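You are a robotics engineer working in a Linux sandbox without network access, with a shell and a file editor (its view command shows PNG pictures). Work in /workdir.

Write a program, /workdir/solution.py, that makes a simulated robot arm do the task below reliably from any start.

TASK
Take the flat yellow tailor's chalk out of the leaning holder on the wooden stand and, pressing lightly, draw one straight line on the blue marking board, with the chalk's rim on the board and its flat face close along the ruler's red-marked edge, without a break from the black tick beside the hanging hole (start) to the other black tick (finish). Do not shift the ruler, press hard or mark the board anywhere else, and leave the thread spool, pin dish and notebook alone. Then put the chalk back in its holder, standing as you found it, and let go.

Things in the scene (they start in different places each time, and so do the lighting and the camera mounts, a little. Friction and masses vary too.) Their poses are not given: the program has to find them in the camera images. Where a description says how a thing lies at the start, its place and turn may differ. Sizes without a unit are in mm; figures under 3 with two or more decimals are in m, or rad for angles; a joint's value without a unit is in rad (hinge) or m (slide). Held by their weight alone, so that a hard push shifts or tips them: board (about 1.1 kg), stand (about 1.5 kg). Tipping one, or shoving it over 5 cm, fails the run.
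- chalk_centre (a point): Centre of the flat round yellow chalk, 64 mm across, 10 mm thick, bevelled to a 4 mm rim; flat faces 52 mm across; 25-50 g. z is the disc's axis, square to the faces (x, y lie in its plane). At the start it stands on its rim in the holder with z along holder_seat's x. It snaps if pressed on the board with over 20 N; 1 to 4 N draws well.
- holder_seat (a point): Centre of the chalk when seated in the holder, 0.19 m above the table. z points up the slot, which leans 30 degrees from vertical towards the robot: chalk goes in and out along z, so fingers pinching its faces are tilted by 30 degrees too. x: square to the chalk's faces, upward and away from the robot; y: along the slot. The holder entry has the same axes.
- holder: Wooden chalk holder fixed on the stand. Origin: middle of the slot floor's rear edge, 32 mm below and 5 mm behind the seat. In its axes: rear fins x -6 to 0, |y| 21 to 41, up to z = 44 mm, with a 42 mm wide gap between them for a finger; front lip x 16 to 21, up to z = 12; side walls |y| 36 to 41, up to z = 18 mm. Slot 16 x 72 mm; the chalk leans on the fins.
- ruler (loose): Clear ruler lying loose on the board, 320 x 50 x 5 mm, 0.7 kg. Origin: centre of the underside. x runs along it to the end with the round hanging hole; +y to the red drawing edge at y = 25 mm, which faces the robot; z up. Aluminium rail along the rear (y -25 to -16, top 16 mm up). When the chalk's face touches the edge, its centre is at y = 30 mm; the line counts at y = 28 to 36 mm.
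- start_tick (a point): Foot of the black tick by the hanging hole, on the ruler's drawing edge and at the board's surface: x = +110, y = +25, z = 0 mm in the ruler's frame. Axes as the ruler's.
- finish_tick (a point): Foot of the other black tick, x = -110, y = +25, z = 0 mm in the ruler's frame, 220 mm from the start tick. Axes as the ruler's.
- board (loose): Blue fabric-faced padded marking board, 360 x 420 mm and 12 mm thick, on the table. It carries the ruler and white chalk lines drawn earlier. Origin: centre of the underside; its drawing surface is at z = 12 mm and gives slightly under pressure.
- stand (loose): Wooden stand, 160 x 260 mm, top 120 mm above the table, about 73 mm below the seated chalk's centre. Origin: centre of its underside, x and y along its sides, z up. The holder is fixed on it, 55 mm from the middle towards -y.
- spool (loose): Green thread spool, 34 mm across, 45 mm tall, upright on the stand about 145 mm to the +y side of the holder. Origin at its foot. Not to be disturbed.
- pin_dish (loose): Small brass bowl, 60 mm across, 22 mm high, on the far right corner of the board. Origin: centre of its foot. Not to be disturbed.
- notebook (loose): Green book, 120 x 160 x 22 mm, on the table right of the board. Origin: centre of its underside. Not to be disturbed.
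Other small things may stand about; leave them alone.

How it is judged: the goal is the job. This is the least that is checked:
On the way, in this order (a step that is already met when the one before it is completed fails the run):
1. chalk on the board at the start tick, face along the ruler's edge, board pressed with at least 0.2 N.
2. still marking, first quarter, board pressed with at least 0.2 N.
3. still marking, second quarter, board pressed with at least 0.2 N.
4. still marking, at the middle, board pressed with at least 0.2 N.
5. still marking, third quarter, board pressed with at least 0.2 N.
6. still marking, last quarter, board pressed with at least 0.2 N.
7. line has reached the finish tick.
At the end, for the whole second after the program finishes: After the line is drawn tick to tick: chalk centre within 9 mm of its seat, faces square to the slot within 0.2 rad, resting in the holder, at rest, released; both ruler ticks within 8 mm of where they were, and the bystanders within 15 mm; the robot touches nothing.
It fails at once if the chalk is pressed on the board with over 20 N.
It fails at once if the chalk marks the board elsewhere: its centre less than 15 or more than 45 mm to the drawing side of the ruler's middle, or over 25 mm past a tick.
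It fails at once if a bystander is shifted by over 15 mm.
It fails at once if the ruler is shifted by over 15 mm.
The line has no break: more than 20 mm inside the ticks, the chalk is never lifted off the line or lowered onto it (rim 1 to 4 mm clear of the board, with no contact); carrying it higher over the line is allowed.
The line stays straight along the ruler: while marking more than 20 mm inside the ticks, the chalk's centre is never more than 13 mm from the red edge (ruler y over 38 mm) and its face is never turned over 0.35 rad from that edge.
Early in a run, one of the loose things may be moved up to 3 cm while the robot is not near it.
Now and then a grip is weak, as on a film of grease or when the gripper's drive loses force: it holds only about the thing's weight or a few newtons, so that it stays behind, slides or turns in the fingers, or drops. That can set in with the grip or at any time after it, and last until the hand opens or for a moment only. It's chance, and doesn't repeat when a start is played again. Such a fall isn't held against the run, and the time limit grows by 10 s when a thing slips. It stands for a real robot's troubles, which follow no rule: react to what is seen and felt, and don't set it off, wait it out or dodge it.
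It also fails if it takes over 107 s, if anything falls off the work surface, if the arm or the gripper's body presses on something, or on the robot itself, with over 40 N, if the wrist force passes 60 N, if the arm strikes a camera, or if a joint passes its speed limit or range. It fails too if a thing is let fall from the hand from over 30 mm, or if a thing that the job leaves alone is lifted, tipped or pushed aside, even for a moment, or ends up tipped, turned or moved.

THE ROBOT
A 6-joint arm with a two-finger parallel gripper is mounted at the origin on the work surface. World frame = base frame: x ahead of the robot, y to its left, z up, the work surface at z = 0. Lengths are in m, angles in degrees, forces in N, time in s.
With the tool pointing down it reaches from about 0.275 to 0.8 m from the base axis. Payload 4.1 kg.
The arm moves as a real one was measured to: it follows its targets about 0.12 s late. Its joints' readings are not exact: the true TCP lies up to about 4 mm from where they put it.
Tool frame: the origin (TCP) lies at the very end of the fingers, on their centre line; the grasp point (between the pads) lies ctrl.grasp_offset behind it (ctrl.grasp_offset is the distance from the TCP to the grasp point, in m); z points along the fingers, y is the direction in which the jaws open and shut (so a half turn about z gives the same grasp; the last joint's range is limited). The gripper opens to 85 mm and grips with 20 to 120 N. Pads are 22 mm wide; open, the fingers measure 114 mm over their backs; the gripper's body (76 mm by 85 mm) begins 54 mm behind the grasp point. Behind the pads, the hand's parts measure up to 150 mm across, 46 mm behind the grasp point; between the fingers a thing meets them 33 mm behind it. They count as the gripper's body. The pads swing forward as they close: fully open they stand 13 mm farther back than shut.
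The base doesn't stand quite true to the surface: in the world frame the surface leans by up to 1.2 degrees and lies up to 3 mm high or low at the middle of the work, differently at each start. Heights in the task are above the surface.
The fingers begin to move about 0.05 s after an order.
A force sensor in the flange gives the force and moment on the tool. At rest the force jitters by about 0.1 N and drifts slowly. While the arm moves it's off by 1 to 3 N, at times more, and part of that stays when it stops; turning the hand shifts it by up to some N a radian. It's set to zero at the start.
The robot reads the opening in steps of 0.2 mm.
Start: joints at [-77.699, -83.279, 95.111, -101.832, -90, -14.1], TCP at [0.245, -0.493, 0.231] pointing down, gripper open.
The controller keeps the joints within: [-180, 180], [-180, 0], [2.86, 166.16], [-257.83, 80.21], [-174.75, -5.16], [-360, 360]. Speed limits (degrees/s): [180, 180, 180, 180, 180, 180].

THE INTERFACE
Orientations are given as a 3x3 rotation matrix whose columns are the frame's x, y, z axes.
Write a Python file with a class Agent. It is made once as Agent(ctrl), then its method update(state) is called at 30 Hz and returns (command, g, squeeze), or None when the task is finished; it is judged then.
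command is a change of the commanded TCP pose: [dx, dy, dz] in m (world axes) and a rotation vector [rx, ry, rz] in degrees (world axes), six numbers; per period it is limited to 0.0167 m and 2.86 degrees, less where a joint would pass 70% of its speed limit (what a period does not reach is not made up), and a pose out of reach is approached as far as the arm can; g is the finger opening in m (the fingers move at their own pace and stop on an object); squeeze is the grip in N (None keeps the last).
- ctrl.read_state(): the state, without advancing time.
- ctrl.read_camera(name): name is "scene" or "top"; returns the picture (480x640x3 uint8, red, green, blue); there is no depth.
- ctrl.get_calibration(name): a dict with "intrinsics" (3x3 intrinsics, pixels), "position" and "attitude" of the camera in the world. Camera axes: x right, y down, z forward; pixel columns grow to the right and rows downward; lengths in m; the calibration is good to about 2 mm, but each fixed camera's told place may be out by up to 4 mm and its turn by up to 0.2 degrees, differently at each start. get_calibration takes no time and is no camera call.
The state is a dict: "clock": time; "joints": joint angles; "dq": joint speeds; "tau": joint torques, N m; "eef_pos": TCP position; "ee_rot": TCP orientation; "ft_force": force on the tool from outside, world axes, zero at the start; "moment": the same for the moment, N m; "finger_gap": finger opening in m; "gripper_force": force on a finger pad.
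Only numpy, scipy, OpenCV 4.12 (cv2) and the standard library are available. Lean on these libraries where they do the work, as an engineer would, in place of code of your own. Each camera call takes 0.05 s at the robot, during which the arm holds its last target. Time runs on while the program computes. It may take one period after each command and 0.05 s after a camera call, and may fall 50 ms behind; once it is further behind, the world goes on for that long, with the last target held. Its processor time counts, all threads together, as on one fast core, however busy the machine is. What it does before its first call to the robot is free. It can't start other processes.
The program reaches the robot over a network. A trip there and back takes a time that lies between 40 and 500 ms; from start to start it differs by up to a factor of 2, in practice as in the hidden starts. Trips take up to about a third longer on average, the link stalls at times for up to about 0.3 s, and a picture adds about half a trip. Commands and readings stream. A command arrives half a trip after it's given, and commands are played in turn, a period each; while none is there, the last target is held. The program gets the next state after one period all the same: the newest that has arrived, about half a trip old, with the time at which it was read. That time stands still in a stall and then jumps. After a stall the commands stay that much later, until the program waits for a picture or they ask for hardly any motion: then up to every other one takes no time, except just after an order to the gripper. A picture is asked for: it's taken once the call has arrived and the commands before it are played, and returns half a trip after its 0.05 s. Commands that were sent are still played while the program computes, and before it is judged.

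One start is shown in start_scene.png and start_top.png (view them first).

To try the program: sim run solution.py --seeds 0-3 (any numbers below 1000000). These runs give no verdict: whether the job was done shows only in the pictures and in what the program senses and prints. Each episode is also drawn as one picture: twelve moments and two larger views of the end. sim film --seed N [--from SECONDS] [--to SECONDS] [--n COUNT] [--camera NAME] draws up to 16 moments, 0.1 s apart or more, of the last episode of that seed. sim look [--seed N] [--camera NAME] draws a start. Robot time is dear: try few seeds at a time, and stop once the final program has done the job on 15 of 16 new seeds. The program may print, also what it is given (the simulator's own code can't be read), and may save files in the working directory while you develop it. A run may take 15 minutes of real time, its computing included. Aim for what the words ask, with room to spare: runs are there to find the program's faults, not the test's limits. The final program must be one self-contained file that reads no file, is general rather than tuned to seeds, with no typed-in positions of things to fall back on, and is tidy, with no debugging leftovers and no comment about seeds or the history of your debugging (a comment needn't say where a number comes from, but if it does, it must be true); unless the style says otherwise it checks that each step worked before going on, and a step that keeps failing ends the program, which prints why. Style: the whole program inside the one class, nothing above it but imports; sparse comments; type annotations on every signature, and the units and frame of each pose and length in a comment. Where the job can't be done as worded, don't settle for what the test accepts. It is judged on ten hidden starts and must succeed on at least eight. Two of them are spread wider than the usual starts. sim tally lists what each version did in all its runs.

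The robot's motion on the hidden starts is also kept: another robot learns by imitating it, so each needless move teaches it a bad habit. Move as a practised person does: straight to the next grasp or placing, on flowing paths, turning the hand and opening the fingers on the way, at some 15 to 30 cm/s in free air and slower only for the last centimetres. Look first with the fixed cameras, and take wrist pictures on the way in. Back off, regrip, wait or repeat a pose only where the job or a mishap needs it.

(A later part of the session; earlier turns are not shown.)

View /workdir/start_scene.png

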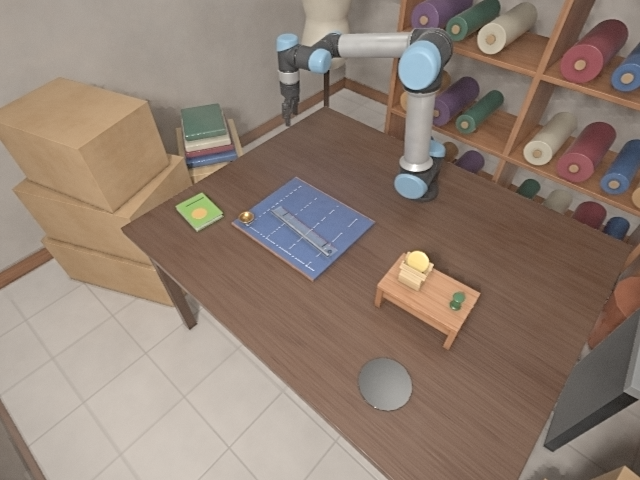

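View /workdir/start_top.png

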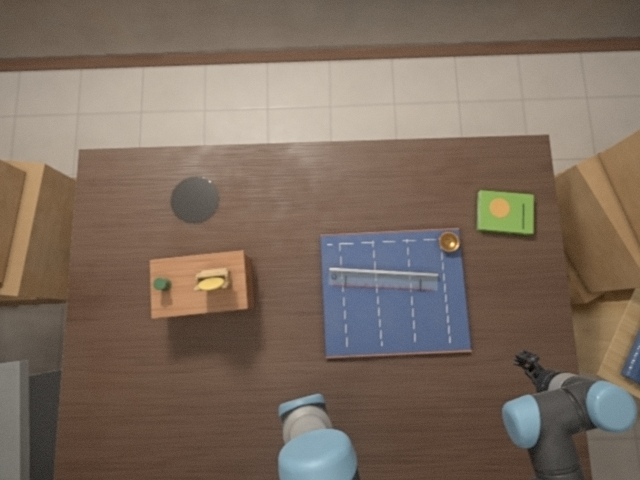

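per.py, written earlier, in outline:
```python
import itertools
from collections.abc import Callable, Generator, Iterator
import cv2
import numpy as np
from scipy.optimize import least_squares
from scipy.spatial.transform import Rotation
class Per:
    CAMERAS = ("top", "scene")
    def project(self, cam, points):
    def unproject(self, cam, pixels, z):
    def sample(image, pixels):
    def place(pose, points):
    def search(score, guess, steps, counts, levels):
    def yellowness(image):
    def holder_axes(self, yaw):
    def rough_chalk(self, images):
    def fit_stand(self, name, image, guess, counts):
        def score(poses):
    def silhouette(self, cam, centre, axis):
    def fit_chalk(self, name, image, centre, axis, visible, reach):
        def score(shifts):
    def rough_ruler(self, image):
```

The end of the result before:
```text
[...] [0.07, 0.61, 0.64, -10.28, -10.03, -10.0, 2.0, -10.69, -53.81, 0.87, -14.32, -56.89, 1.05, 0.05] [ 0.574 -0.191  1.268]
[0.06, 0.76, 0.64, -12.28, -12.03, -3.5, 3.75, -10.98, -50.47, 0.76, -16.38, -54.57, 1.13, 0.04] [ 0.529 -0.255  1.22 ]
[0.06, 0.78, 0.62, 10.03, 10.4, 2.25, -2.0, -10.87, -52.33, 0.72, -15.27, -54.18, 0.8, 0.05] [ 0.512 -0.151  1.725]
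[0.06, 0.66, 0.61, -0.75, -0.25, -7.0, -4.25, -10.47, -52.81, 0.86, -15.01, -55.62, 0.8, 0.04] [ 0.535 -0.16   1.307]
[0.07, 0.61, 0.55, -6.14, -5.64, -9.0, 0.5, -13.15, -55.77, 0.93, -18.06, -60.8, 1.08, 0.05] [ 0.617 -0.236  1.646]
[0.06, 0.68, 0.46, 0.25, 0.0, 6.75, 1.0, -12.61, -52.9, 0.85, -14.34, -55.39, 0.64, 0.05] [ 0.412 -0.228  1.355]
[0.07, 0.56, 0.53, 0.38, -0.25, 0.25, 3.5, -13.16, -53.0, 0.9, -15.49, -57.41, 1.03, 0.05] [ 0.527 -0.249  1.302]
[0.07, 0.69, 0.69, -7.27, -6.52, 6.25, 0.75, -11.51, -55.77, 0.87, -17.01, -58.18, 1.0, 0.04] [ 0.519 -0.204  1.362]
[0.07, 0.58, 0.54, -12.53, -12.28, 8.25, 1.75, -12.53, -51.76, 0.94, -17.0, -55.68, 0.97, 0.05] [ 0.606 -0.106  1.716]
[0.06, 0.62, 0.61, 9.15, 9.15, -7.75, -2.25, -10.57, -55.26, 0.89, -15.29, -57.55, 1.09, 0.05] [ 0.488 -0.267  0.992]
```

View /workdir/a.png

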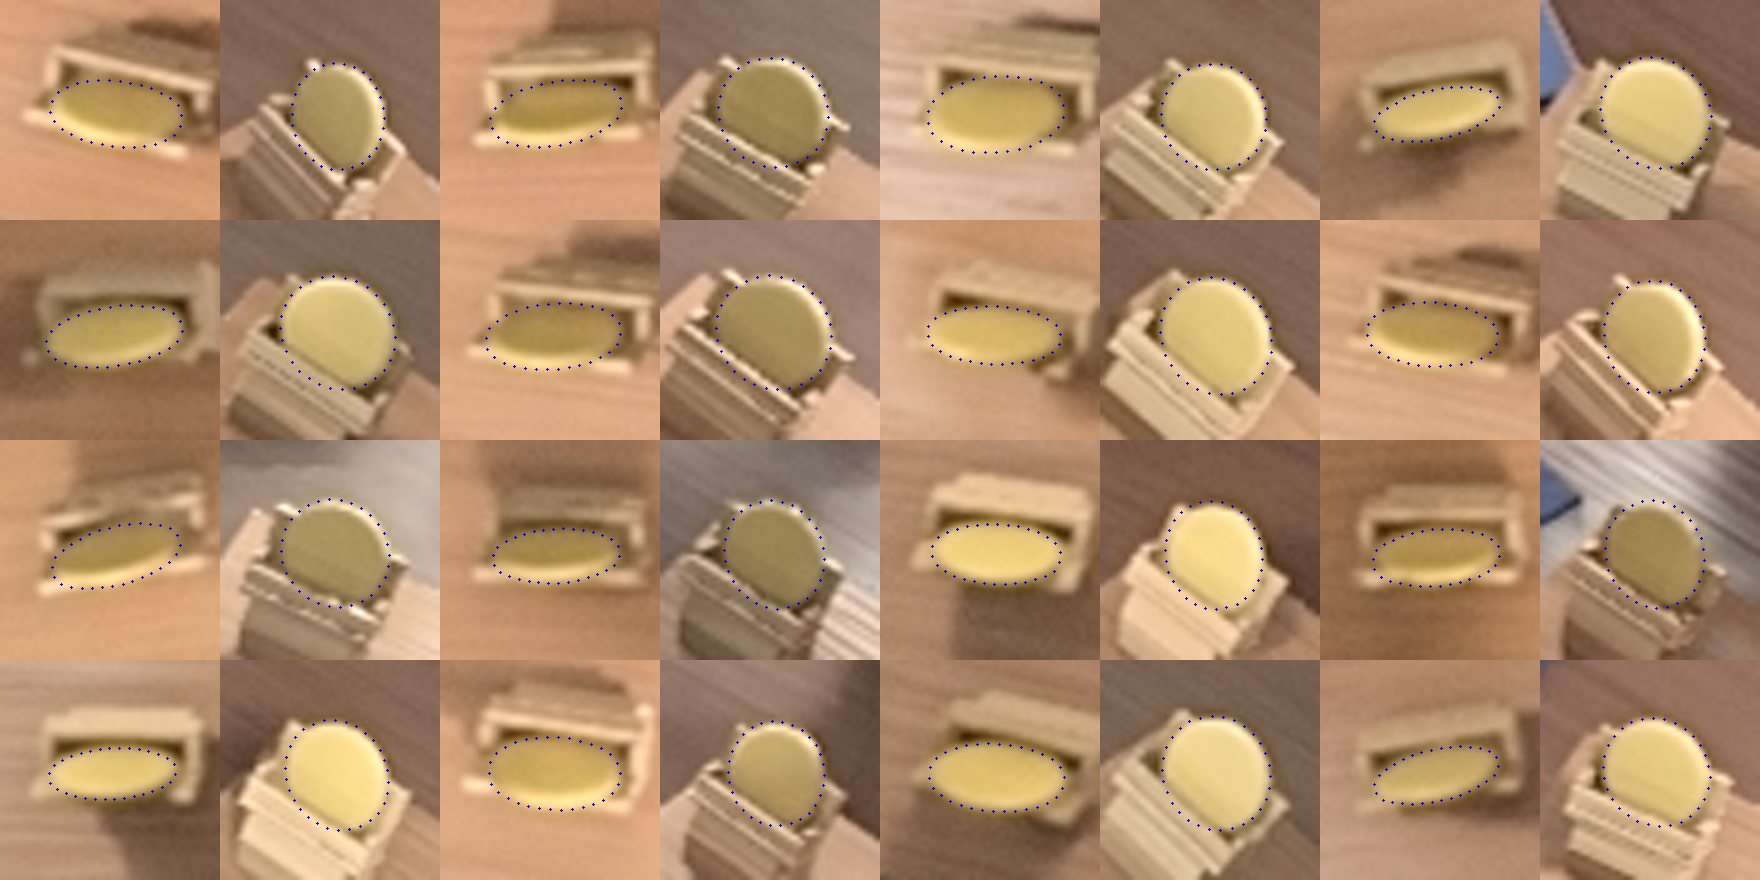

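```bash
cd /workdir; cat >> per.py <<'E'

    def fit_ruler(self, name, image, guess, counts):
        cam=self.cams[name]
        red = image @ np.float32([1.0, -1.0, 0.0])
        grey = image @ np.float32([0.3, 0.59, 0.11])
        def at(plane, poses, xs, ys):
            points = np.stack(np.meshgrid(xs, ys, [self.RULER_Z]), -1).reshape(-1, 3)
            return self.sample(plane, self.project(cam, self.place(poses, points))).reshape(len(poses), len(ys), len(xs))
        def moved(pose, moves):
            return np.c_[self.place(pose, moves * [1, 1, 0])[:, :2], pose[2] + moves[:, 2]]
        def edge_score(moves):
            v = at(red, moved(pose, moves), np.linspace(-0.14, 0.14, 70), self.RED_Y + np.array([-0.009, -0.002, 0.002, 0.009]))
            return np.tanh((v[:, 1] + v[:, 2] - v[:, 0] - v[:, 3]) / 40).mean(1)
        def tick_score(moves):
            xs = np.add.outer([-self.TICK_X, self.TICK_X], [-0.005, 0, 0.005]).ravel()
            v = at(grey, moved(pose, moves), xs, np.linspace(0, 0.018, 8)).mean(1).reshape(-1, 2, 3)
            return np.tanh((np.minimum(v[..., 0], v[..., 2]) - v[..., 1]) / 25).mean(1)
        pose = np.array(guess)
        move, edge = self.search(edge_score, (0, 0, 0), (0, 0.003, 0.02), (0, counts[0], counts[1]), 6)
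        pose = moved(pose, move[None])[0]
        move, ticks = self.search(tick_score, (0, 0, 0), (0.001, 0, 0), (counts[2], 0, 0), 3)
        return moved(pose, move[None])[0], edge, ticks
E
cat > t2.py <<'E'
import pickle,glob,time
from per import *
D=[pickle.load(open(f,'rb')) for f in sorted(glob.glob('data/g*'))]
S={'top':[],'scene':[]}
xs=np.arange(.18,-.18,-.0005);ys=np.arange(-.045,.045,.0005)
for d in D:
    p=Per(); p.cams={n:(d[n+'_cal']['intrinsics'],d[n+'_cal']['position'],d[n+'_cal']['attitude']) for n in p.CAMERAS}
    ims={n:d[n][0].astype('f4') for n in p.CAMERAS}
    t=time.process_time()
    g=p.rough_ruler(ims['top'])
    a,e1,t1=p.fit_ruler('top',ims['top'],g,(5,4,25))
    b,e2,t2=p.fit_ruler('scene',ims['scene'],a,(7,2,25))
    print(np.round([e1,t1,e2,t2,*(a-g)*1e3,*(b-a)*1e3,time.process_time()-t],2).tolist())
    for n,q in zip(p.CAMERAS,(a,b)): S[n].append(p.strip(n,ims[n],q,xs,ys))
M=[np.mean(S[n],0) for n in S]
cv2.imwrite('a.png',cv2.resize(np.vstack(M)[...,::-1],None,fx=2,fy=2))
import sys
for i in range(0,len(ys),3): print(round(ys[i]*1e3,1),[ (m[i,180:540].mean(0).round(0).tolist(), round(float((m[i,180:540]@[1,-1,0]).mean()),1), round(float(m[i,138:142].mean())), round(float(m[i,62:70].mean()))) for m in M])
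E
OMP_NUM_THREADS=1 python3 t2.py
```

View /workdir/a.png

```text
[0.54, 0.58, 0.19, 0.65, 0.43, -2.01, 0.63, -12.04, -2.49, 6.25, 0.03]
[0.47, 0.74, 0.34, 0.88, 1.63, 2.31, 0.0, 7.07, -6.31, -1.88, 0.02]
[0.5, 0.6, 0.29, 0.58, -0.06, -0.24, 8.75, 2.71, -5.38, 14.38, 0.02]
[0.43, 0.65, 0.32, 0.01, -1.97, -0.83, -3.13, -7.42, -7.44, 10.62, 0.02]
[0.44, 0.44, 0.25, 0.72, 0.12, 6.57, 6.25, -0.7, -4.7, -5.62, 0.02]
[0.42, 0.72, 0.25, 0.81, 1.95, 1.94, -2.5, 2.39, 5.75, -7.5, 0.02]
[0.45, 0.61, 0.27, 0.16, 0.4, 0.66, 1.88, -1.98, 10.82, 13.13, 0.02]
[0.44, 0.64, 0.29, 0.53, 0.86, 2.08, 1.88, -6.35, 3.38, -5.62, 0.02]
[0.35, 0.7, 0.14, 0.83, -0.05, 3.28, 4.38, 2.89, -0.8, 3.75, 0.02]
[0.37, 0.67, 0.17, 0.52, 0.84, 1.33, 1.88, -9.97, -8.2, -1.25, 0.02]
[0.46, 0.67, 0.23, 0.64, -0.76, 1.2, 5.62, -6.7, 3.47, 5.0, 0.02]
[0.42, 0.79, 0.15, 0.8, 0.0, 0.0, -0.63, 5.16, -0.11, -2.5, 0.02]
[0.47, 0.53, 0.25, 0.42, 0.63, -0.17, -7.5, 4.91, 5.88, 8.75, 0.02]
[0.45, 0.79, 0.17, 0.58, 0.08, -0.53, 3.13, 4.57, 2.62, -1.25, 0.02]
[0.47, 0.62, 0.22, 0.86, -0.41, 0.19, -5.0, 3.26, 1.72, -1.88, 0.02]
[0.39, 0.63, 0.28, 0.63, 5.04, 7.76, 3.13, -8.08, -0.71, -2.5, 0.02]
-45.0 [([97.0, 111.0, 144.0], -13.2, 119, 123), ([106.0, 120.0, 153.0], -13.9, 128, 135)]
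-43.5 [([96.0, 109.0, 142.0], -13.1, 118, 122), ([105.0, 119.0, 152.0], -13.7, 128, 133)]
-42.0 [([95.0, 108.0, 140.0], -12.9, 117, 122), ([103.0, 117.0, 149.0], -13.5, 126, 130)]
-40.5 [([94.0, 107.0, 139.0], -12.6, 116, 121), ([101.0, 115.0, 146.0], -13.2, 122, 127)]
-39.0 [([93.0, 106.0, 137.0], -12.2, 115, 118), ([99.0, 112.0, 143.0], -12.9, 117, 123)]
-37.5 [([92.0, 104.0, 134.0], -11.7, 113, 116), ([97.0, 109.0, 139.0], -12.5, 114, 119)]
-36.0 [([91.0, 102.0, 130.0], -11.0, 110, 113), ([94.0, 106.0, 135.0], -12.1, 111, 116)]
-34.5 [([89.0, 99.0, 126.0], -10.2, 106, 110), ([91.0, 103.0, 131.0], -11.6, 107, 113)]
-33.0 [([86.0, 95.0, 119.0], -9.2, 101, 106), ([89.0, 100.0, 126.0], -11.0, 103, 111)]
-31.5 [([85.0, 93.0, 114.0], -7.9, 97, 104), ([87.0, 98.0, 122.0], -10.3, 100, 110)]
-30.0 [([90.0, 97.0, 115.0], -6.6, 102, 108), ([87.0, 97.0, 119.0], -9.6, 98, 108)]
-28.5 [([108.0, 113.0, 128.0], -5.2, 117, 123), ([90.0, 98.0, 119.0], -8.8, 99, 109)]
-27.0 [([136.0, 140.0, 152.0], -3.9, 142, 147), ([94.0, 102.0, 120.0], -8.0, 102, 111)]
-25.5 [([167.0, 170.0, 178.0], -2.8, 171, 173), ([99.0, 106.0, 122.0], -7.3, 107, 115)]
-24.0 [([191.0, 193.0, 199.0], -1.9, 193, 195), ([106.0, 112.0, 126.0], -6.6, 113, 124)]
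-22.5 [([204.0, 205.0, 209.0], -1.4, 205, 206), ([118.0, 124.0, 136.0], -5.9, 127, 137)]
-21.0 [([206.0, 207.0, 210.0], -1.2, 205, 207), ([137.0, 143.0, 153.0], -5.2, 150, 157)]
-19.5 [([197.0, 198.0, 201.0], -1.4, 195, 196), ([160.0, 165.0, 173.0], -4.7, 174, 181)]
-18.0 [([177.0, 179.0, 182.0], -1.8, 175, 176), ([178.0, 183.0, 190.0], -4.5, 195, 204)]
-16.5 [([155.0, 157.0, 161.0], -2.6, 154, 155), ([188.0, 192.0, 199.0], -4.4, 206, 215)]
-15.0 [([136.0, 140.0, 145.0], -3.6, 138, 138), ([188.0, 193.0, 200.0], -4.7, 205, 216)]
-13.5 [([126.0, 130.0, 137.0], -4.6, 130, 128), ([182.0, 187.0, 194.0], -5.2, 196, 208)]
-12.0 [([123.0, 129.0, 137.0], -5.6, 129, 126), ([171.0, 177.0, 186.0], -5.8, 184, 191)]
-10.5 [([124.0, 131.0, 141.0], -6.6, 131, 125), ([161.0, 168.0, 177.0], -6.5, 172, 169)]
-9.0 [([126.0, 134.0, 145.0], -7.4, 132, 121), ([152.0, 160.0, 170.0], -7.2, 162, 149)]
-7.5 [([128.0, 136.0, 148.0], -8.1, 132, 116), ([147.0, 154.0, 166.0], -7.9, 153, 132)]
-6.0 [([129.0, 137.0, 151.0], -8.7, 128, 110), ([144.0, 152.0, 164.0], -8.5, 144, 118)]
-4.5 [([129.0, 138.0, 152.0], -9.1, 122, 105), ([143.0, 152.0, 165.0], -9.1, 135, 110)]
-3.0 [([129.0, 139.0, 154.0], -9.4, 116, 105), ([142.0, 152.0, 166.0], -9.5, 127, 108)]
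-1.5 [([130.0, 140.0, 155.0], -9.6, 112, 105), ([143.0, 153.0, 168.0], -10.0, 120, 111)]
0.0 [([131.0, 140.0, 156.0], -9.8, 110, 106), ([143.0, 153.0, 169.0], -10.3, 116, 114)]
1.5 [([131.0, 141.0, 157.0], -9.9, 110, 107), ([143.0, 154.0, 170.0], -10.4, 116, 115)]
3.0 [([132.0, 142.0, 158.0], -9.9, 110, 108), ([144.0, 154.0, 171.0], -10.5, 119, 116)]
4.5 [([133.0, 143.0, 159.0], -9.9, 111, 110), ([144.0, 155.0, 171.0], -10.4, 121, 118)]
6.0 [([133.0, 143.0, 160.0], -9.7, 112, 114), ([145.0, 155.0, 172.0], -10.2, 120, 122)]
7.5 [([134.0, 143.0, 160.0], -9.5, 112, 122), ([145.0, 155.0, 172.0], -9.8, 118, 130)]
9.0 [([134.0, 143.0, 160.0], -9.0, 112, 130), ([146.0, 155.0, 172.0], -9.3, 118, 140)]
10.5 [([135.0, 143.0, 160.0], -8.3, 112, 137), ([147.0, 155.0, 172.0], -8.5, 120, 149)]
12.0 [([136.0, 143.0, 159.0], -7.2, 113, 142), ([147.0, 155.0, 172.0], -7.6, 122, 155)]
13.5 [([136.0, 142.0, 158.0], -5.8, 112, 145), ([148.0, 155.0, 172.0], -6.6, 122, 158)]
15.0 [([137.0, 141.0, 157.0], -4.0, 111, 147), ([148.0, 154.0, 171.0], -5.4, 122, 158)]
16.5 [([137.0, 139.0, 155.0], -1.9, 111, 147), ([148.0, 152.0, 170.0], -4.2, 121, 158)]
18.0 [([137.0, 136.0, 152.0], 0.2, 110, 146), ([147.0, 150.0, 169.0], -3.1, 121, 157)]
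19.5 [([135.0, 133.0, 149.0], 2.4, 110, 144), ([145.0, 147.0, 166.0], -2.0, 121, 156)]
21.0 [([133.0, 128.0, 145.0], 4.1, 109, 141), ([141.0, 142.0, 162.0], -1.3, 120, 153)]
22.5 [([127.0, 122.0, 139.0], 5.2, 108, 136), ([134.0, 134.0, 155.0], -0.8, 117, 149)]
24.0 [([121.0, 115.0, 134.0], 5.5, 106, 130), ([125.0, 125.0, 147.0], -0.7, 114, 142)]
25.5 [([114.0, 109.0, 129.0], 5.0, 105, 125), ([116.0, 117.0, 141.0], -1.0, 112, 134)]
27.0 [([107.0, 103.0, 125.0], 3.6, 103, 119), ([111.0, 113.0, 138.0], -1.7, 111, 128)]
28.5 [([102.0, 101.0, 124.0], 1.5, 103, 116), ([109.0, 111.0, 137.0], -2.7, 114, 124)]
30.0 [([99.0, 100.0, 126.0], -1.0, 105, 114), ([107.0, 111.0, 139.0], -3.9, 116, 122)]
31.5 [([99.0, 102.0, 130.0], -3.6, 108, 114), ([107.0, 113.0, 142.0], -5.4, 119, 122)]
33.0 [([99.0, 105.0, 134.0], -6.0, 111, 116), ([108.0, 115.0, 145.0], -6.8, 121, 124)]
34.5 [([99.0, 107.0, 137.0], -8.1, 113, 117), ([109.0, 117.0, 148.0], -8.2, 123, 125)]
36.0 [([98.0, 108.0, 139.0], -9.8, 114, 119), ([109.0, 119.0, 151.0], -9.5, 124, 127)]
37.5 [([98.0, 109.0, 141.0], -11.0, 114, 119), ([109.0, 120.0, 152.0], -10.6, 124, 128)]
39.0 [([97.0, 109.0, 142.0], -11.9, 115, 120), ([109.0, 120.0, 154.0], -11.6, 125, 130)]
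40.5 [([97.0, 110.0, 143.0], -12.6, 115, 121), ([109.0, 121.0, 155.0], -12.3, 125, 132)]
42.0 [([97.0, 110.0, 143.0], -13.0, 115, 121), ([109.0, 122.0, 156.0], -12.9, 126, 132)]
43.5 [([97.0, 110.0, 144.0], -13.2, 115, 122), ([109.0, 122.0, 156.0], -13.3, 126, 133)]
[ WARN:0@1.007] global loadsave.cpp:1063 imwrite_ Unsupported depth image for selected encoder is fallbacked to CV_8U.
```

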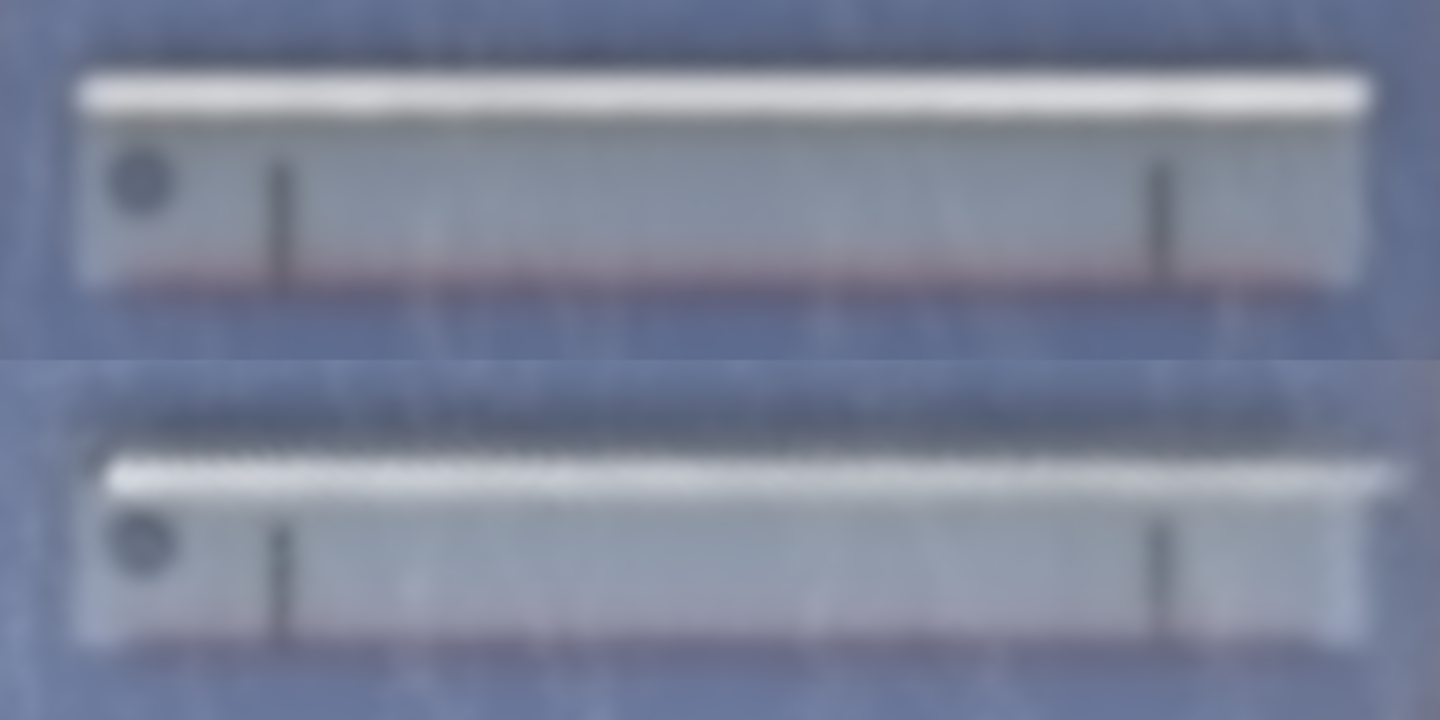

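```bash
cd /workdir; cat > exp_tail.py <<'E'

import pickle
from scipy.spatial.transform import Slerp
class Agent(Per):
    def __init__(s, ctrl):
        s.ctrl=ctrl; s.log=[]; s.pics=[]; s.tag=''
        s.cams={}
        for n in s.CAMERAS:
            c=ctrl.get_calibration(n); s.cams[n]=(c['intrinsics'],c['position'],c['attitude'])
        s.gap=0.085; s.sq=40; s.prog=None
    def look(s):
        ims={n:s.ctrl.read_camera(n) for n in s.CAMERAS}
        s.pics.append((s.tag,ims,s.ctrl.read_state()))
        return {n:i.astype('f4') for n,i in ims.items()}
    def update(s, st):
        s.st=st
        if s.prog is None:
            s.pos=st['eef_pos'].copy(); s.rot=st['ee_rot'].copy(); s.prog=s.job()
        s.log.append(dict(st,cmd=s.pos.copy(),tag=s.tag,g=s.gap))
        t=next(s.prog,None)
        if t is None:
            pickle.dump((s.log,s.pics,s.cams,s.info),open('/workdir/exp.pkl','wb')); return None
        p,r=t; c=np.r_[p-s.pos,Rotation.from_matrix(r@s.rot.T).as_rotvec(degrees=True)]
        s.pos,s.rot=p.copy(),r
        return c,s.gap,s.sq
    def wait(s,t):
        for _ in range(round(t*30)): yield s.pos,s.rot
    def glide(s,pts,rot,v):
        from scipy.interpolate import BPoly
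        pts=np.array([s.pos,*pts]); u=np.linspace(0,1,200); P=BPoly(pts[:,None,:],[0,1])(u)
        L=np.r_[0,np.cumsum(np.linalg.norm(np.diff(P,axis=0),axis=1))]+u*1e-9
        sl=Slerp([0,1],Rotation.from_matrix([s.rot,rot])); ang=Rotation.from_matrix(rot@s.rot.T).magnitude()
        n=int(max(L[-1]/v,ang/0.6)*30)+12; k=np.arange(n)+.5; w=np.sin(np.pi/2*np.clip(np.minimum(k,n-k)/12,0,1))**2
        for f in np.clip(np.cumsum(w)/w.sum(),0,1):
            yield np.array([np.interp(f*L[-1],L,c) for c in P.T]), sl(f).as_matrix()
    def tri(s,px):
        return least_squares(lambda X:np.concatenate([s.project(s.cams[n],X)-px[n] for n in px]),[.5,0,.1]).x
    def job(s):
        ims=s.look(); c,pk=s.rough_chalk(ims)
        st,v=s.fit_stand('top',ims['top'],(c[0]+0.01,c[1]+.055,0),(10,5,12))
        g=s.rough_ruler(ims['top']); ru=s.fit_ruler('top',ims['top'],g,(5,4,25))[0]
        ax=s.holder_axes(st[2])
        C=s.tri({n:s.fit_chalk(n,ims[n],c,ax[:,0],lambda q:q@ax[:,2]>-0.014,6)[0] for n in s.CAMERAS})
        print(C,ru); s.info=dict(C=C,ax=ax,ru=ru)
        R=np.c_[ax[:,1],-ax[:,0],-ax[:,2]]; R[:,0]=np.cross(R[:,1],R[:,2])
        G=C-0.010*ax[:,2]+0.002*ax[:,0]; up=ax[:,2]
        s.tag='go'; s.gap=0.035
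        yield from s.glide([G+up*.16,G+up*.06],R,0.28)
        s.tag='pre'; yield from s.wait(.2); s.look()
        s.tag='in'; yield from s.glide([G],R,0.08); yield from s.wait(.6)
        s.tag='close'
        for g in np.linspace(.035,0,60): s.gap=g; yield s.pos,s.rot
        yield from s.wait(.5); s.look()
        s.tag='out'; yield from s.glide([G+up*.07],R,0.08)
        x=np.array([np.cos(ru[2]),np.sin(ru[2]),0]); y=np.cross([0,0,1],x); z=np.array([0,0,1.])
        R0=np.c_[-x,y,-z]
        def pose(xx,yy,h,tilt):
            r=Rotation.from_rotvec(-y*np.radians(tilt)).as_matrix()@R0
            return np.r_[ru[:2],.044+h]+xx*x+yy*y+r[:,2]*.01,r
        s.tag='carry'; p,r=pose(.11,.04,.025,0); yield from s.glide([p*[1,1,0]+z*.3,p],r,.28)
        for t in (0,20,32):
            s.tag='hover%d'%t; p,r=pose(.11,.04,.025,t); yield from s.glide([p],r,.1); yield from s.wait(.5); s.look()
        p,r=pose(.11,.04,.015,20); yield from s.glide([p],r,.1); yield from s.wait(1)
        s.tag='air1'; yield from s.glide([p-.12*x],r,.03); yield from s.wait(1)
        s.tag='air2'; yield from s.glide([p],r,.06); yield from s.wait(1)
        s.tag='down'; f0=np.mean([l['ft_force'] for l in s.log[-10:]],0)
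        while s.st['ft_force'][2]-f0[2]<2.5 and s.pos[2]>0.015: yield s.pos-z*.004/30,r
        yield from s.wait(1); s.look()
        s.tag='up'
        for i in range(5):
            yield s.pos+z*.0004,r
            yield from s.wait(.6)
        s.tag='down2'
        while s.st['ft_force'][2]-f0[2]<2.0 and s.pos[2]>0.015: yield s.pos-z*.001/30,r
        yield from s.wait(.5)
        s.tag='draw'
        for i in range(220):
            e=s.st['ft_force'][2]-f0[2]-3
            yield s.pos-x*.001*min(1,i/10)+z*e*.00002,r
        yield from s.wait(1); s.look()
        s.tag='lift'; yield from s.glide([s.pos+z*.02],r,.05); yield from s.wait(.7)
        s.tag='back'; yield from s.glide([s.pos+z*.2,G+up*.2,G+up*.06],R,.28); yield from s.wait(.3); s.look()
        s.tag='put'; yield from s.glide([G],R,.04); yield from s.wait(.6); s.gap=.035; yield from s.wait(.6)
        yield from s.glide([G+up*.08],R,.1); s.look()
E
cat per.py exp_tail.py > exp.py; sim run exp.py --seeds 0; python3 -c "import matplotlib"
```

```text
seed 0: ran (56.19 s, 0.07 s of it while the program computed)
  peaks (forces smoothed over 0.04 s; joint_speed as a share of its limit): {'wrist_N': 21.07, 'joint_speed': 0.41}
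  printed:
    [0.50815881 0.19519475 0.21268832] [ 0.50413767 -0.2091581   1.55090796]
seed 0 drawn, picture: /workdir/pics/film_17_0.png
1 run
Traceback (most recent call last):
  File "<string>", line 1, in <module>
    import matplotlib
ModuleNotFoundError: No module named 'matplotlib'
```

View /workdir/pics/film_17_0.png

```bash
cd /workdir; cat > plot.py <<'E'
import numpy as np,cv2
def plot(t,rows,tags=None,fn='a.png',W=1800,H=230):
    im=np.full((H*len(rows),W,3),255,'u1'); X=(t-t[0])/(t[-1]-t[0])*(W-70)+60
    for k,(name,Y) in enumerate(rows):
        Y=np.array(Y,float).reshape(len(t),-1); lo,hi=np.nanmin(Y),np.nanmax(Y)+1e-9
        f=lambda y:(k*H+H-10-(y-lo)/(hi-lo)*(H-30))
        st=10**np.floor(np.log10((hi-lo)/2.5)); st*=2 if (hi-lo)/st>12 else 1
        for g in np.arange(np.ceil(lo/st)*st,hi,st):
            cv2.line(im,(60,int(f(g))),(W,int(f(g))),(225,)*3); cv2.putText(im,'%.4g'%round(g,6),(2,int(f(g))+4),0,.4,(0,0,0))
        for j in range(Y.shape[1]): cv2.polylines(im,[np.c_[X,f(Y[:,j])].astype('i4')],False,[(0,0,220),(0,160,0),(220,0,0),(0,0,0)][j%4],1,cv2.LINE_AA)
        cv2.putText(im,name,(70,k*H+28),0,.5,(0,0,0))
    if tags is not None:
        for i in range(len(t)):
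            if i==0 or tags[i]!=tags[i-1]:
                cv2.line(im,(int(X[i]),0),(int(X[i]),len(im)),(180,)*3); cv2.putText(im,'%s %.1f'%(tags[i],t[i]),(int(X[i]),10),0,.38,(120,0,120))
    cv2.imwrite(fn,im)
E
cat > t3.py <<'E'
import pickle;from plot import *
log,pics,cams,info=pickle.load(open('exp.pkl','rb'))
def P(L,fn):
    A=lambda k:np.array([l[k] for l in L])
    plot(A('clock'),[('F',A('ft_force')),('M',A('moment')),('z',np.c_[A('eef_pos')[:,2],A('cmd')[:,2]]*1e3),('err',np.clip((A('eef_pos')-A('cmd'))*1e3,-3,3)),('gap,gf',np.c_[A('finger_gap')*1e3,A('gripper_force'),A('g')*1e3])],A('tag'),fn)
P(log,'a.png'); P([l for l in log if l['tag'] in('air1','air2','down','up','down2','draw','lift')],'b.png')
E
python3 t3.py
```

View /workdir/a.png

View /workdir/b.png

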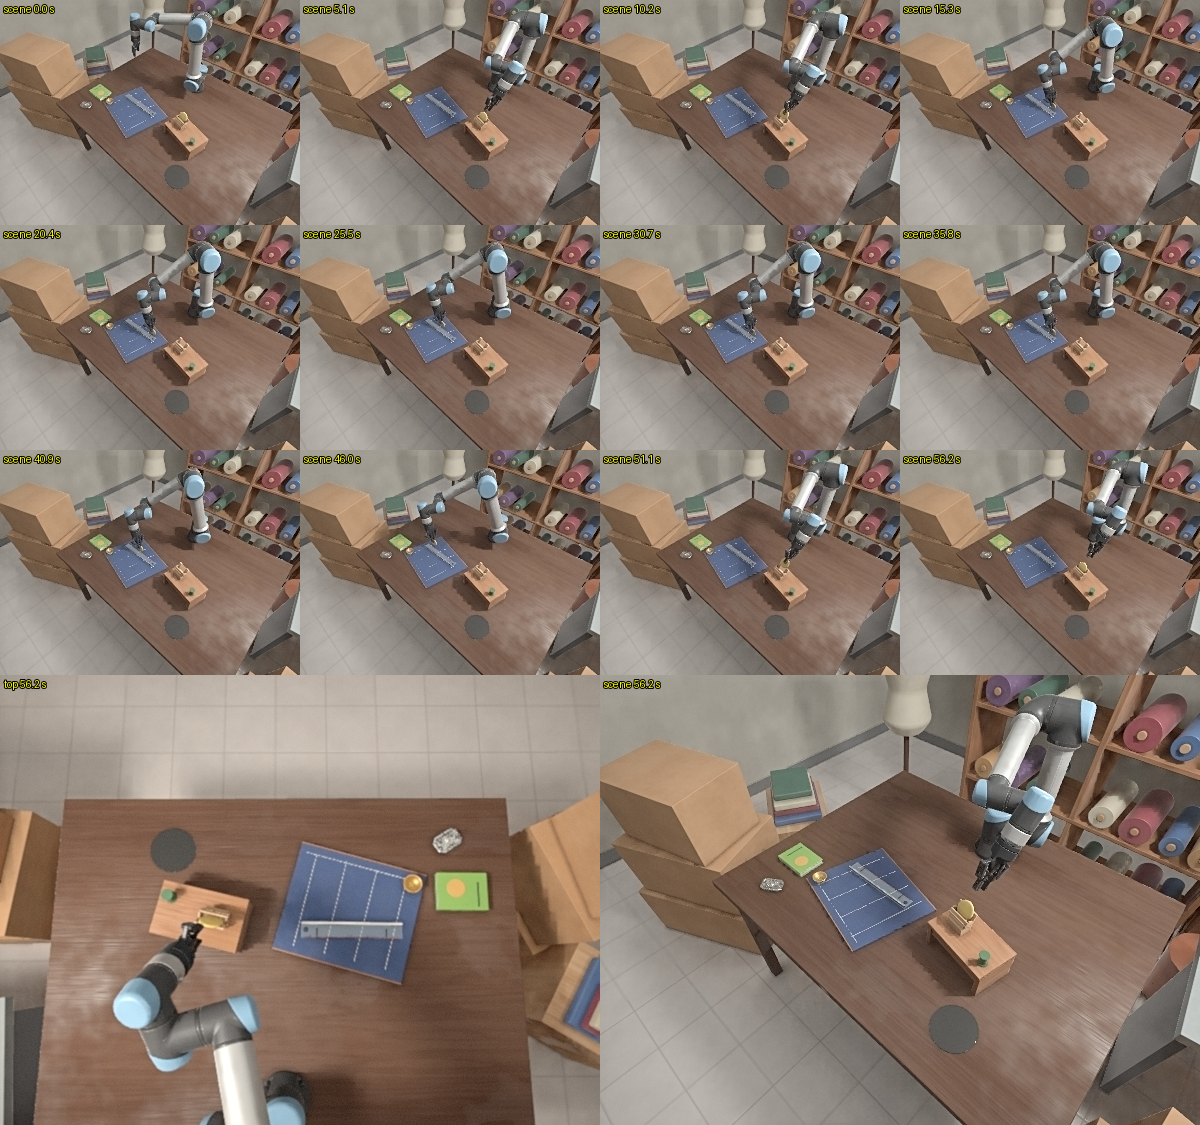

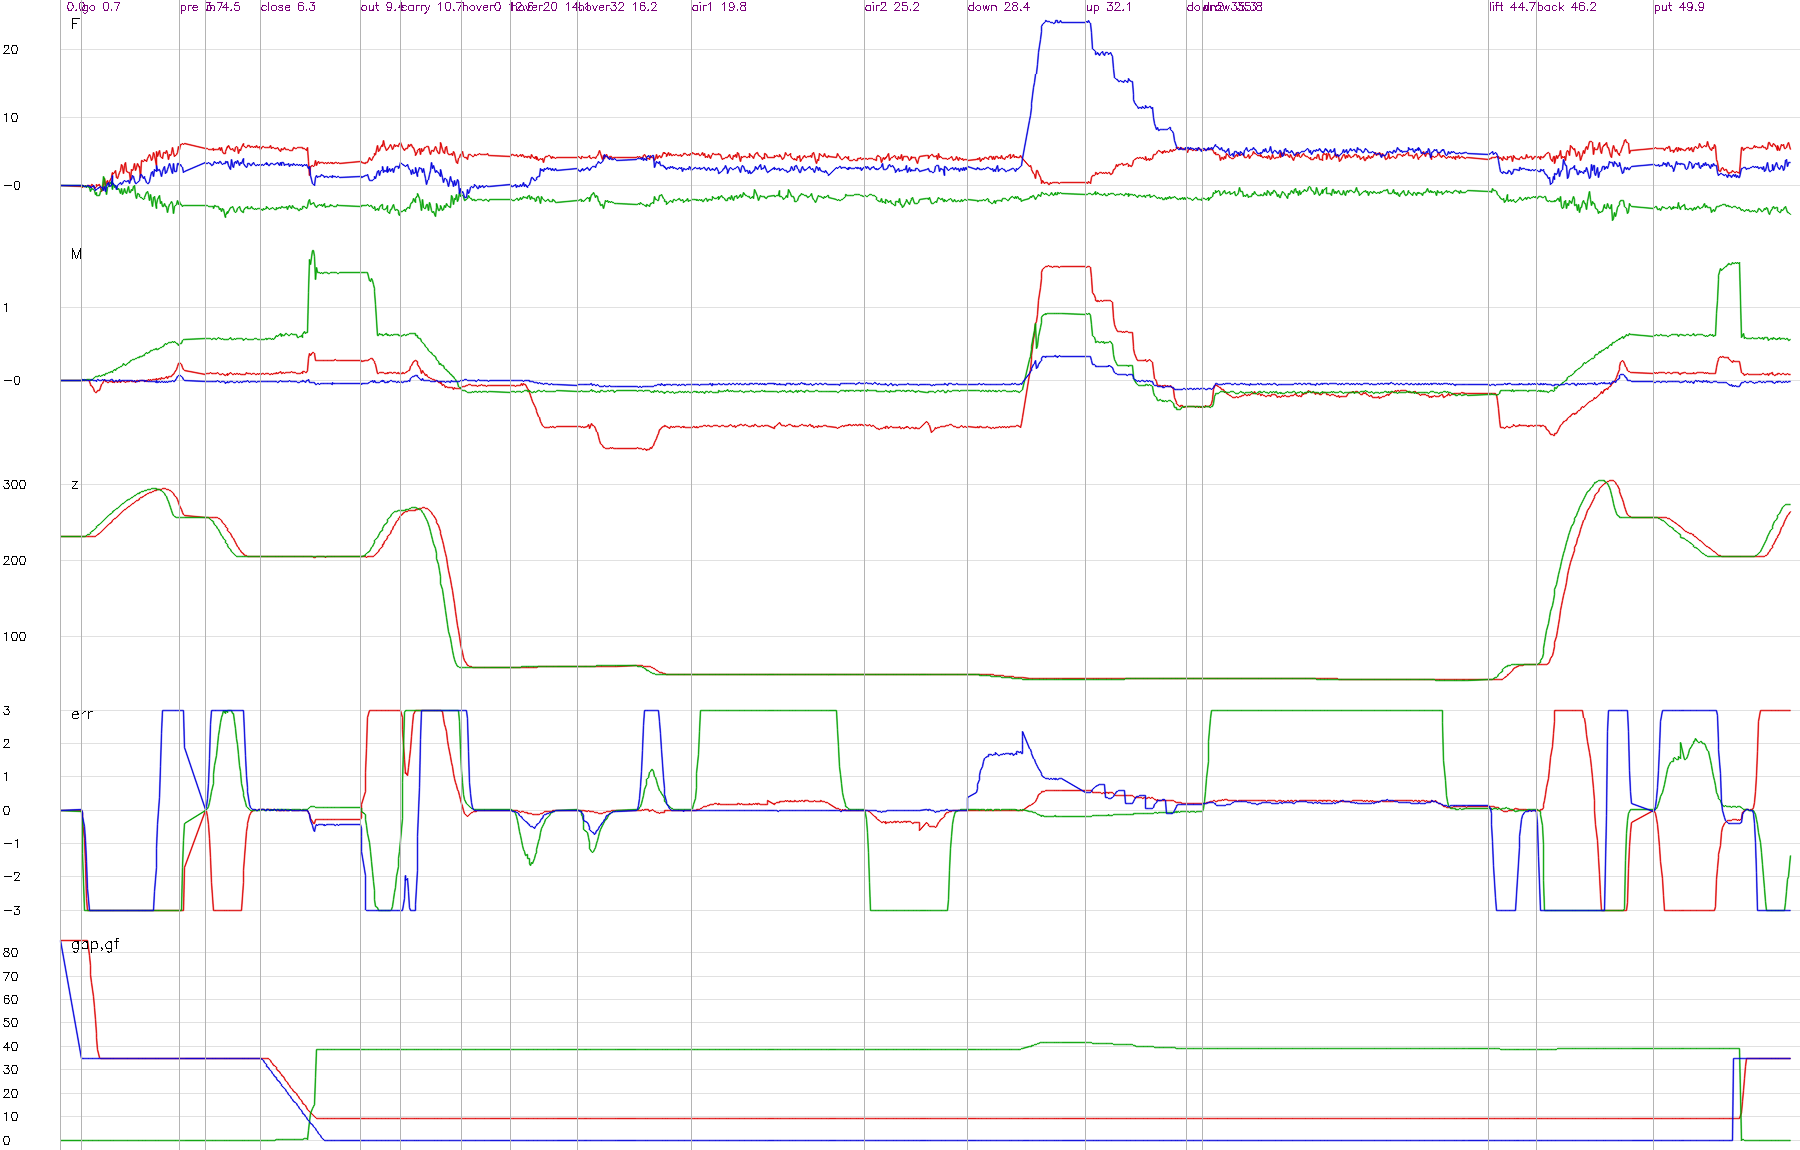

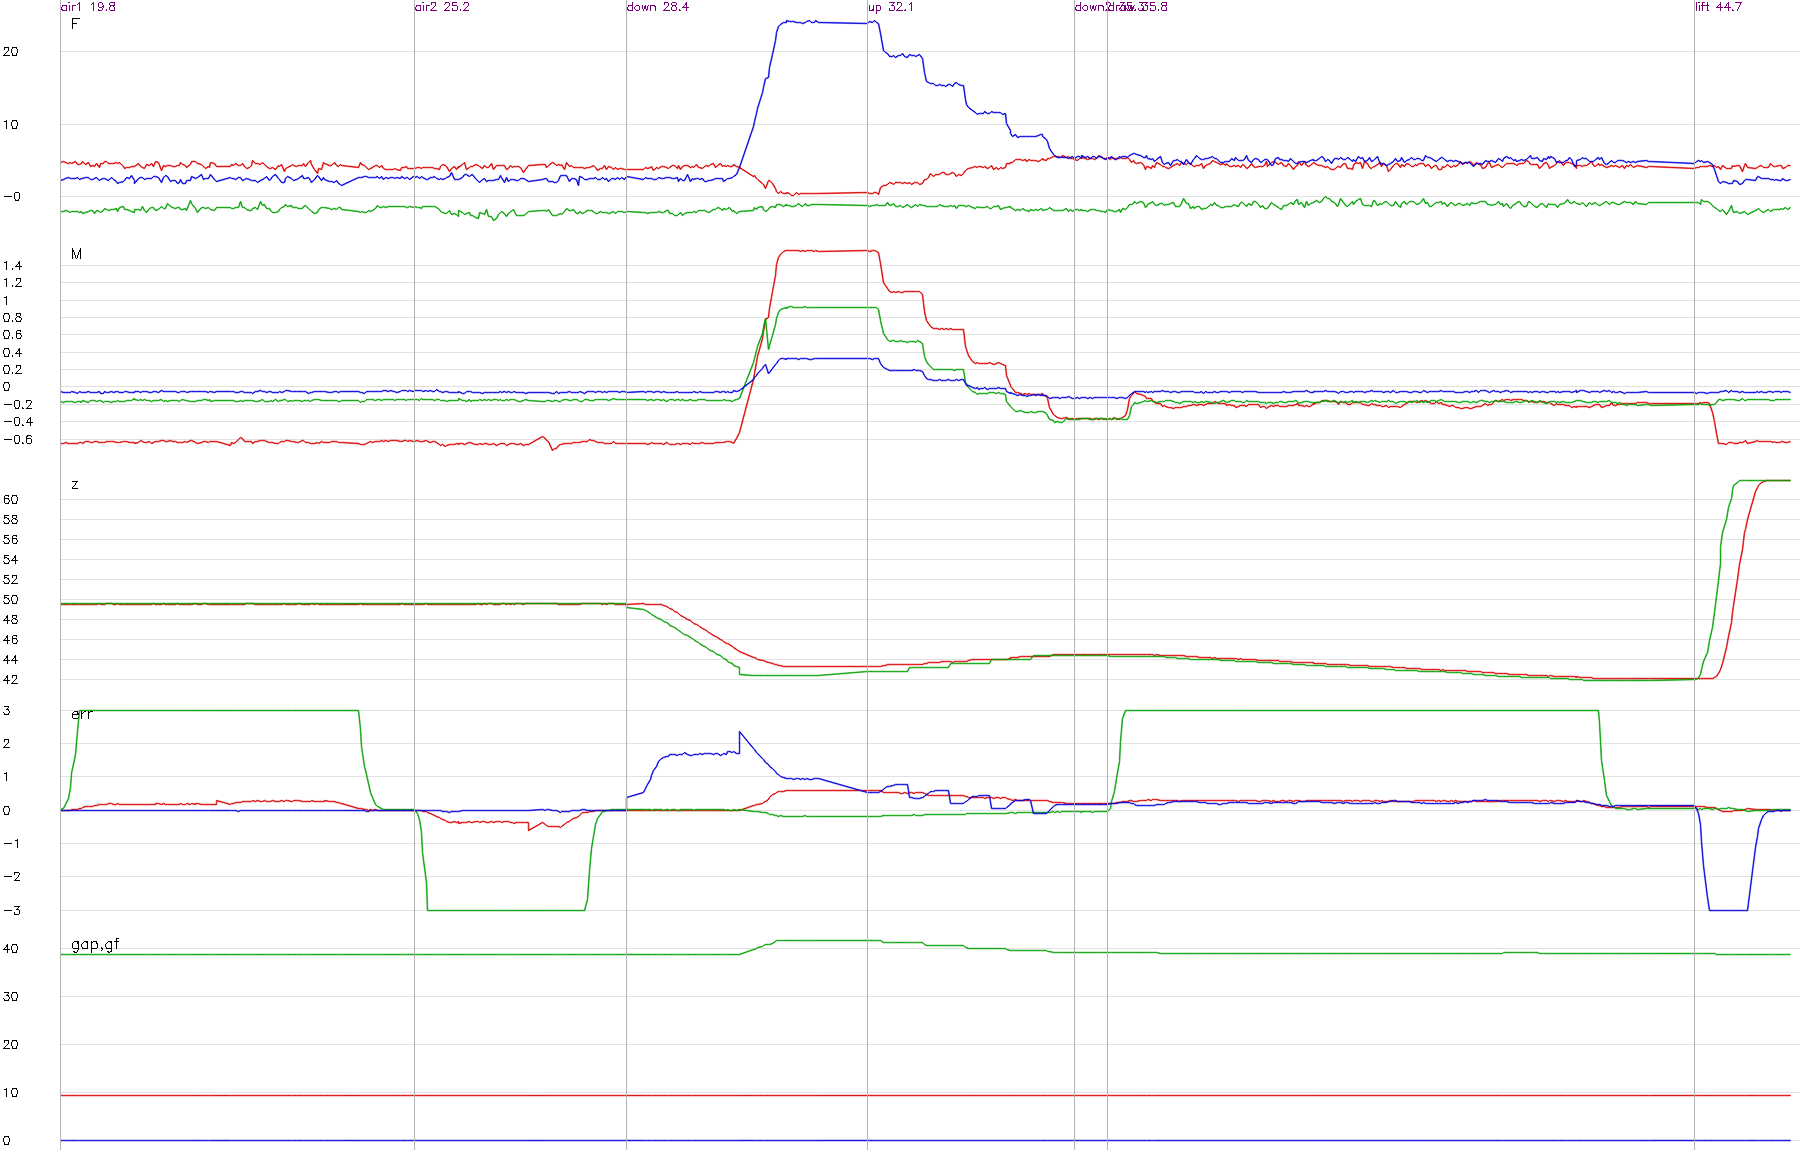

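```bash
cd /workdir; cp exp.pkl exp0.pkl; cat > t4.py <<'E'
import pickle;from per import *
log,pics,cams,info=pickle.load(open('exp.pkl','rb'));p=Per()
T=[]
for tag,ims,st in pics[1:]:
    print(tag,st['eef_pos'],st['finger_gap'])
    r=[]
    for n in p.CAMERAS:
        u,v=p.project(cams[n],st['eef_pos']).astype(int)
        r.append(cv2.resize(ims[n][v-30:v+30,u-30:u+30,::-1],None,fx=5,fy=5,interpolation=cv2.INTER_CUBIC))
    T.append(np.hstack(r))
cv2.imwrite('a.png',np.vstack([np.hstack(T[i:i+3]) for i in range(0,9,3)]))
cv2.imwrite('b.png',np.hstack([pics[5][1][n][...,::-1] for n in p.CAMERAS]))
E
python3 t4.py
```

View /workdir/a.png

View /workdir/b.png

```text
pre [0.48562466 0.20099261 0.25699238] 0.034999999999999996
close [0.51439181 0.1935928  0.20457875] 0.009275
hover0 [ 0.46631556 -0.09837822  0.05897493] 0.009275
hover20 [ 0.46638131 -0.09495584  0.05957784] 0.009275
hover32 [ 0.46643107 -0.09308362  0.06050623] 0.009275
down [ 0.46699135 -0.09515076  0.04333901] 0.009275
draw [ 0.46223375 -0.30938523  0.04211721] 0.009275
back [0.48560531 0.20098745 0.25693452] 0.009275
put [0.4759417  0.20347193 0.2743187 ] 0.034999999999999996
```

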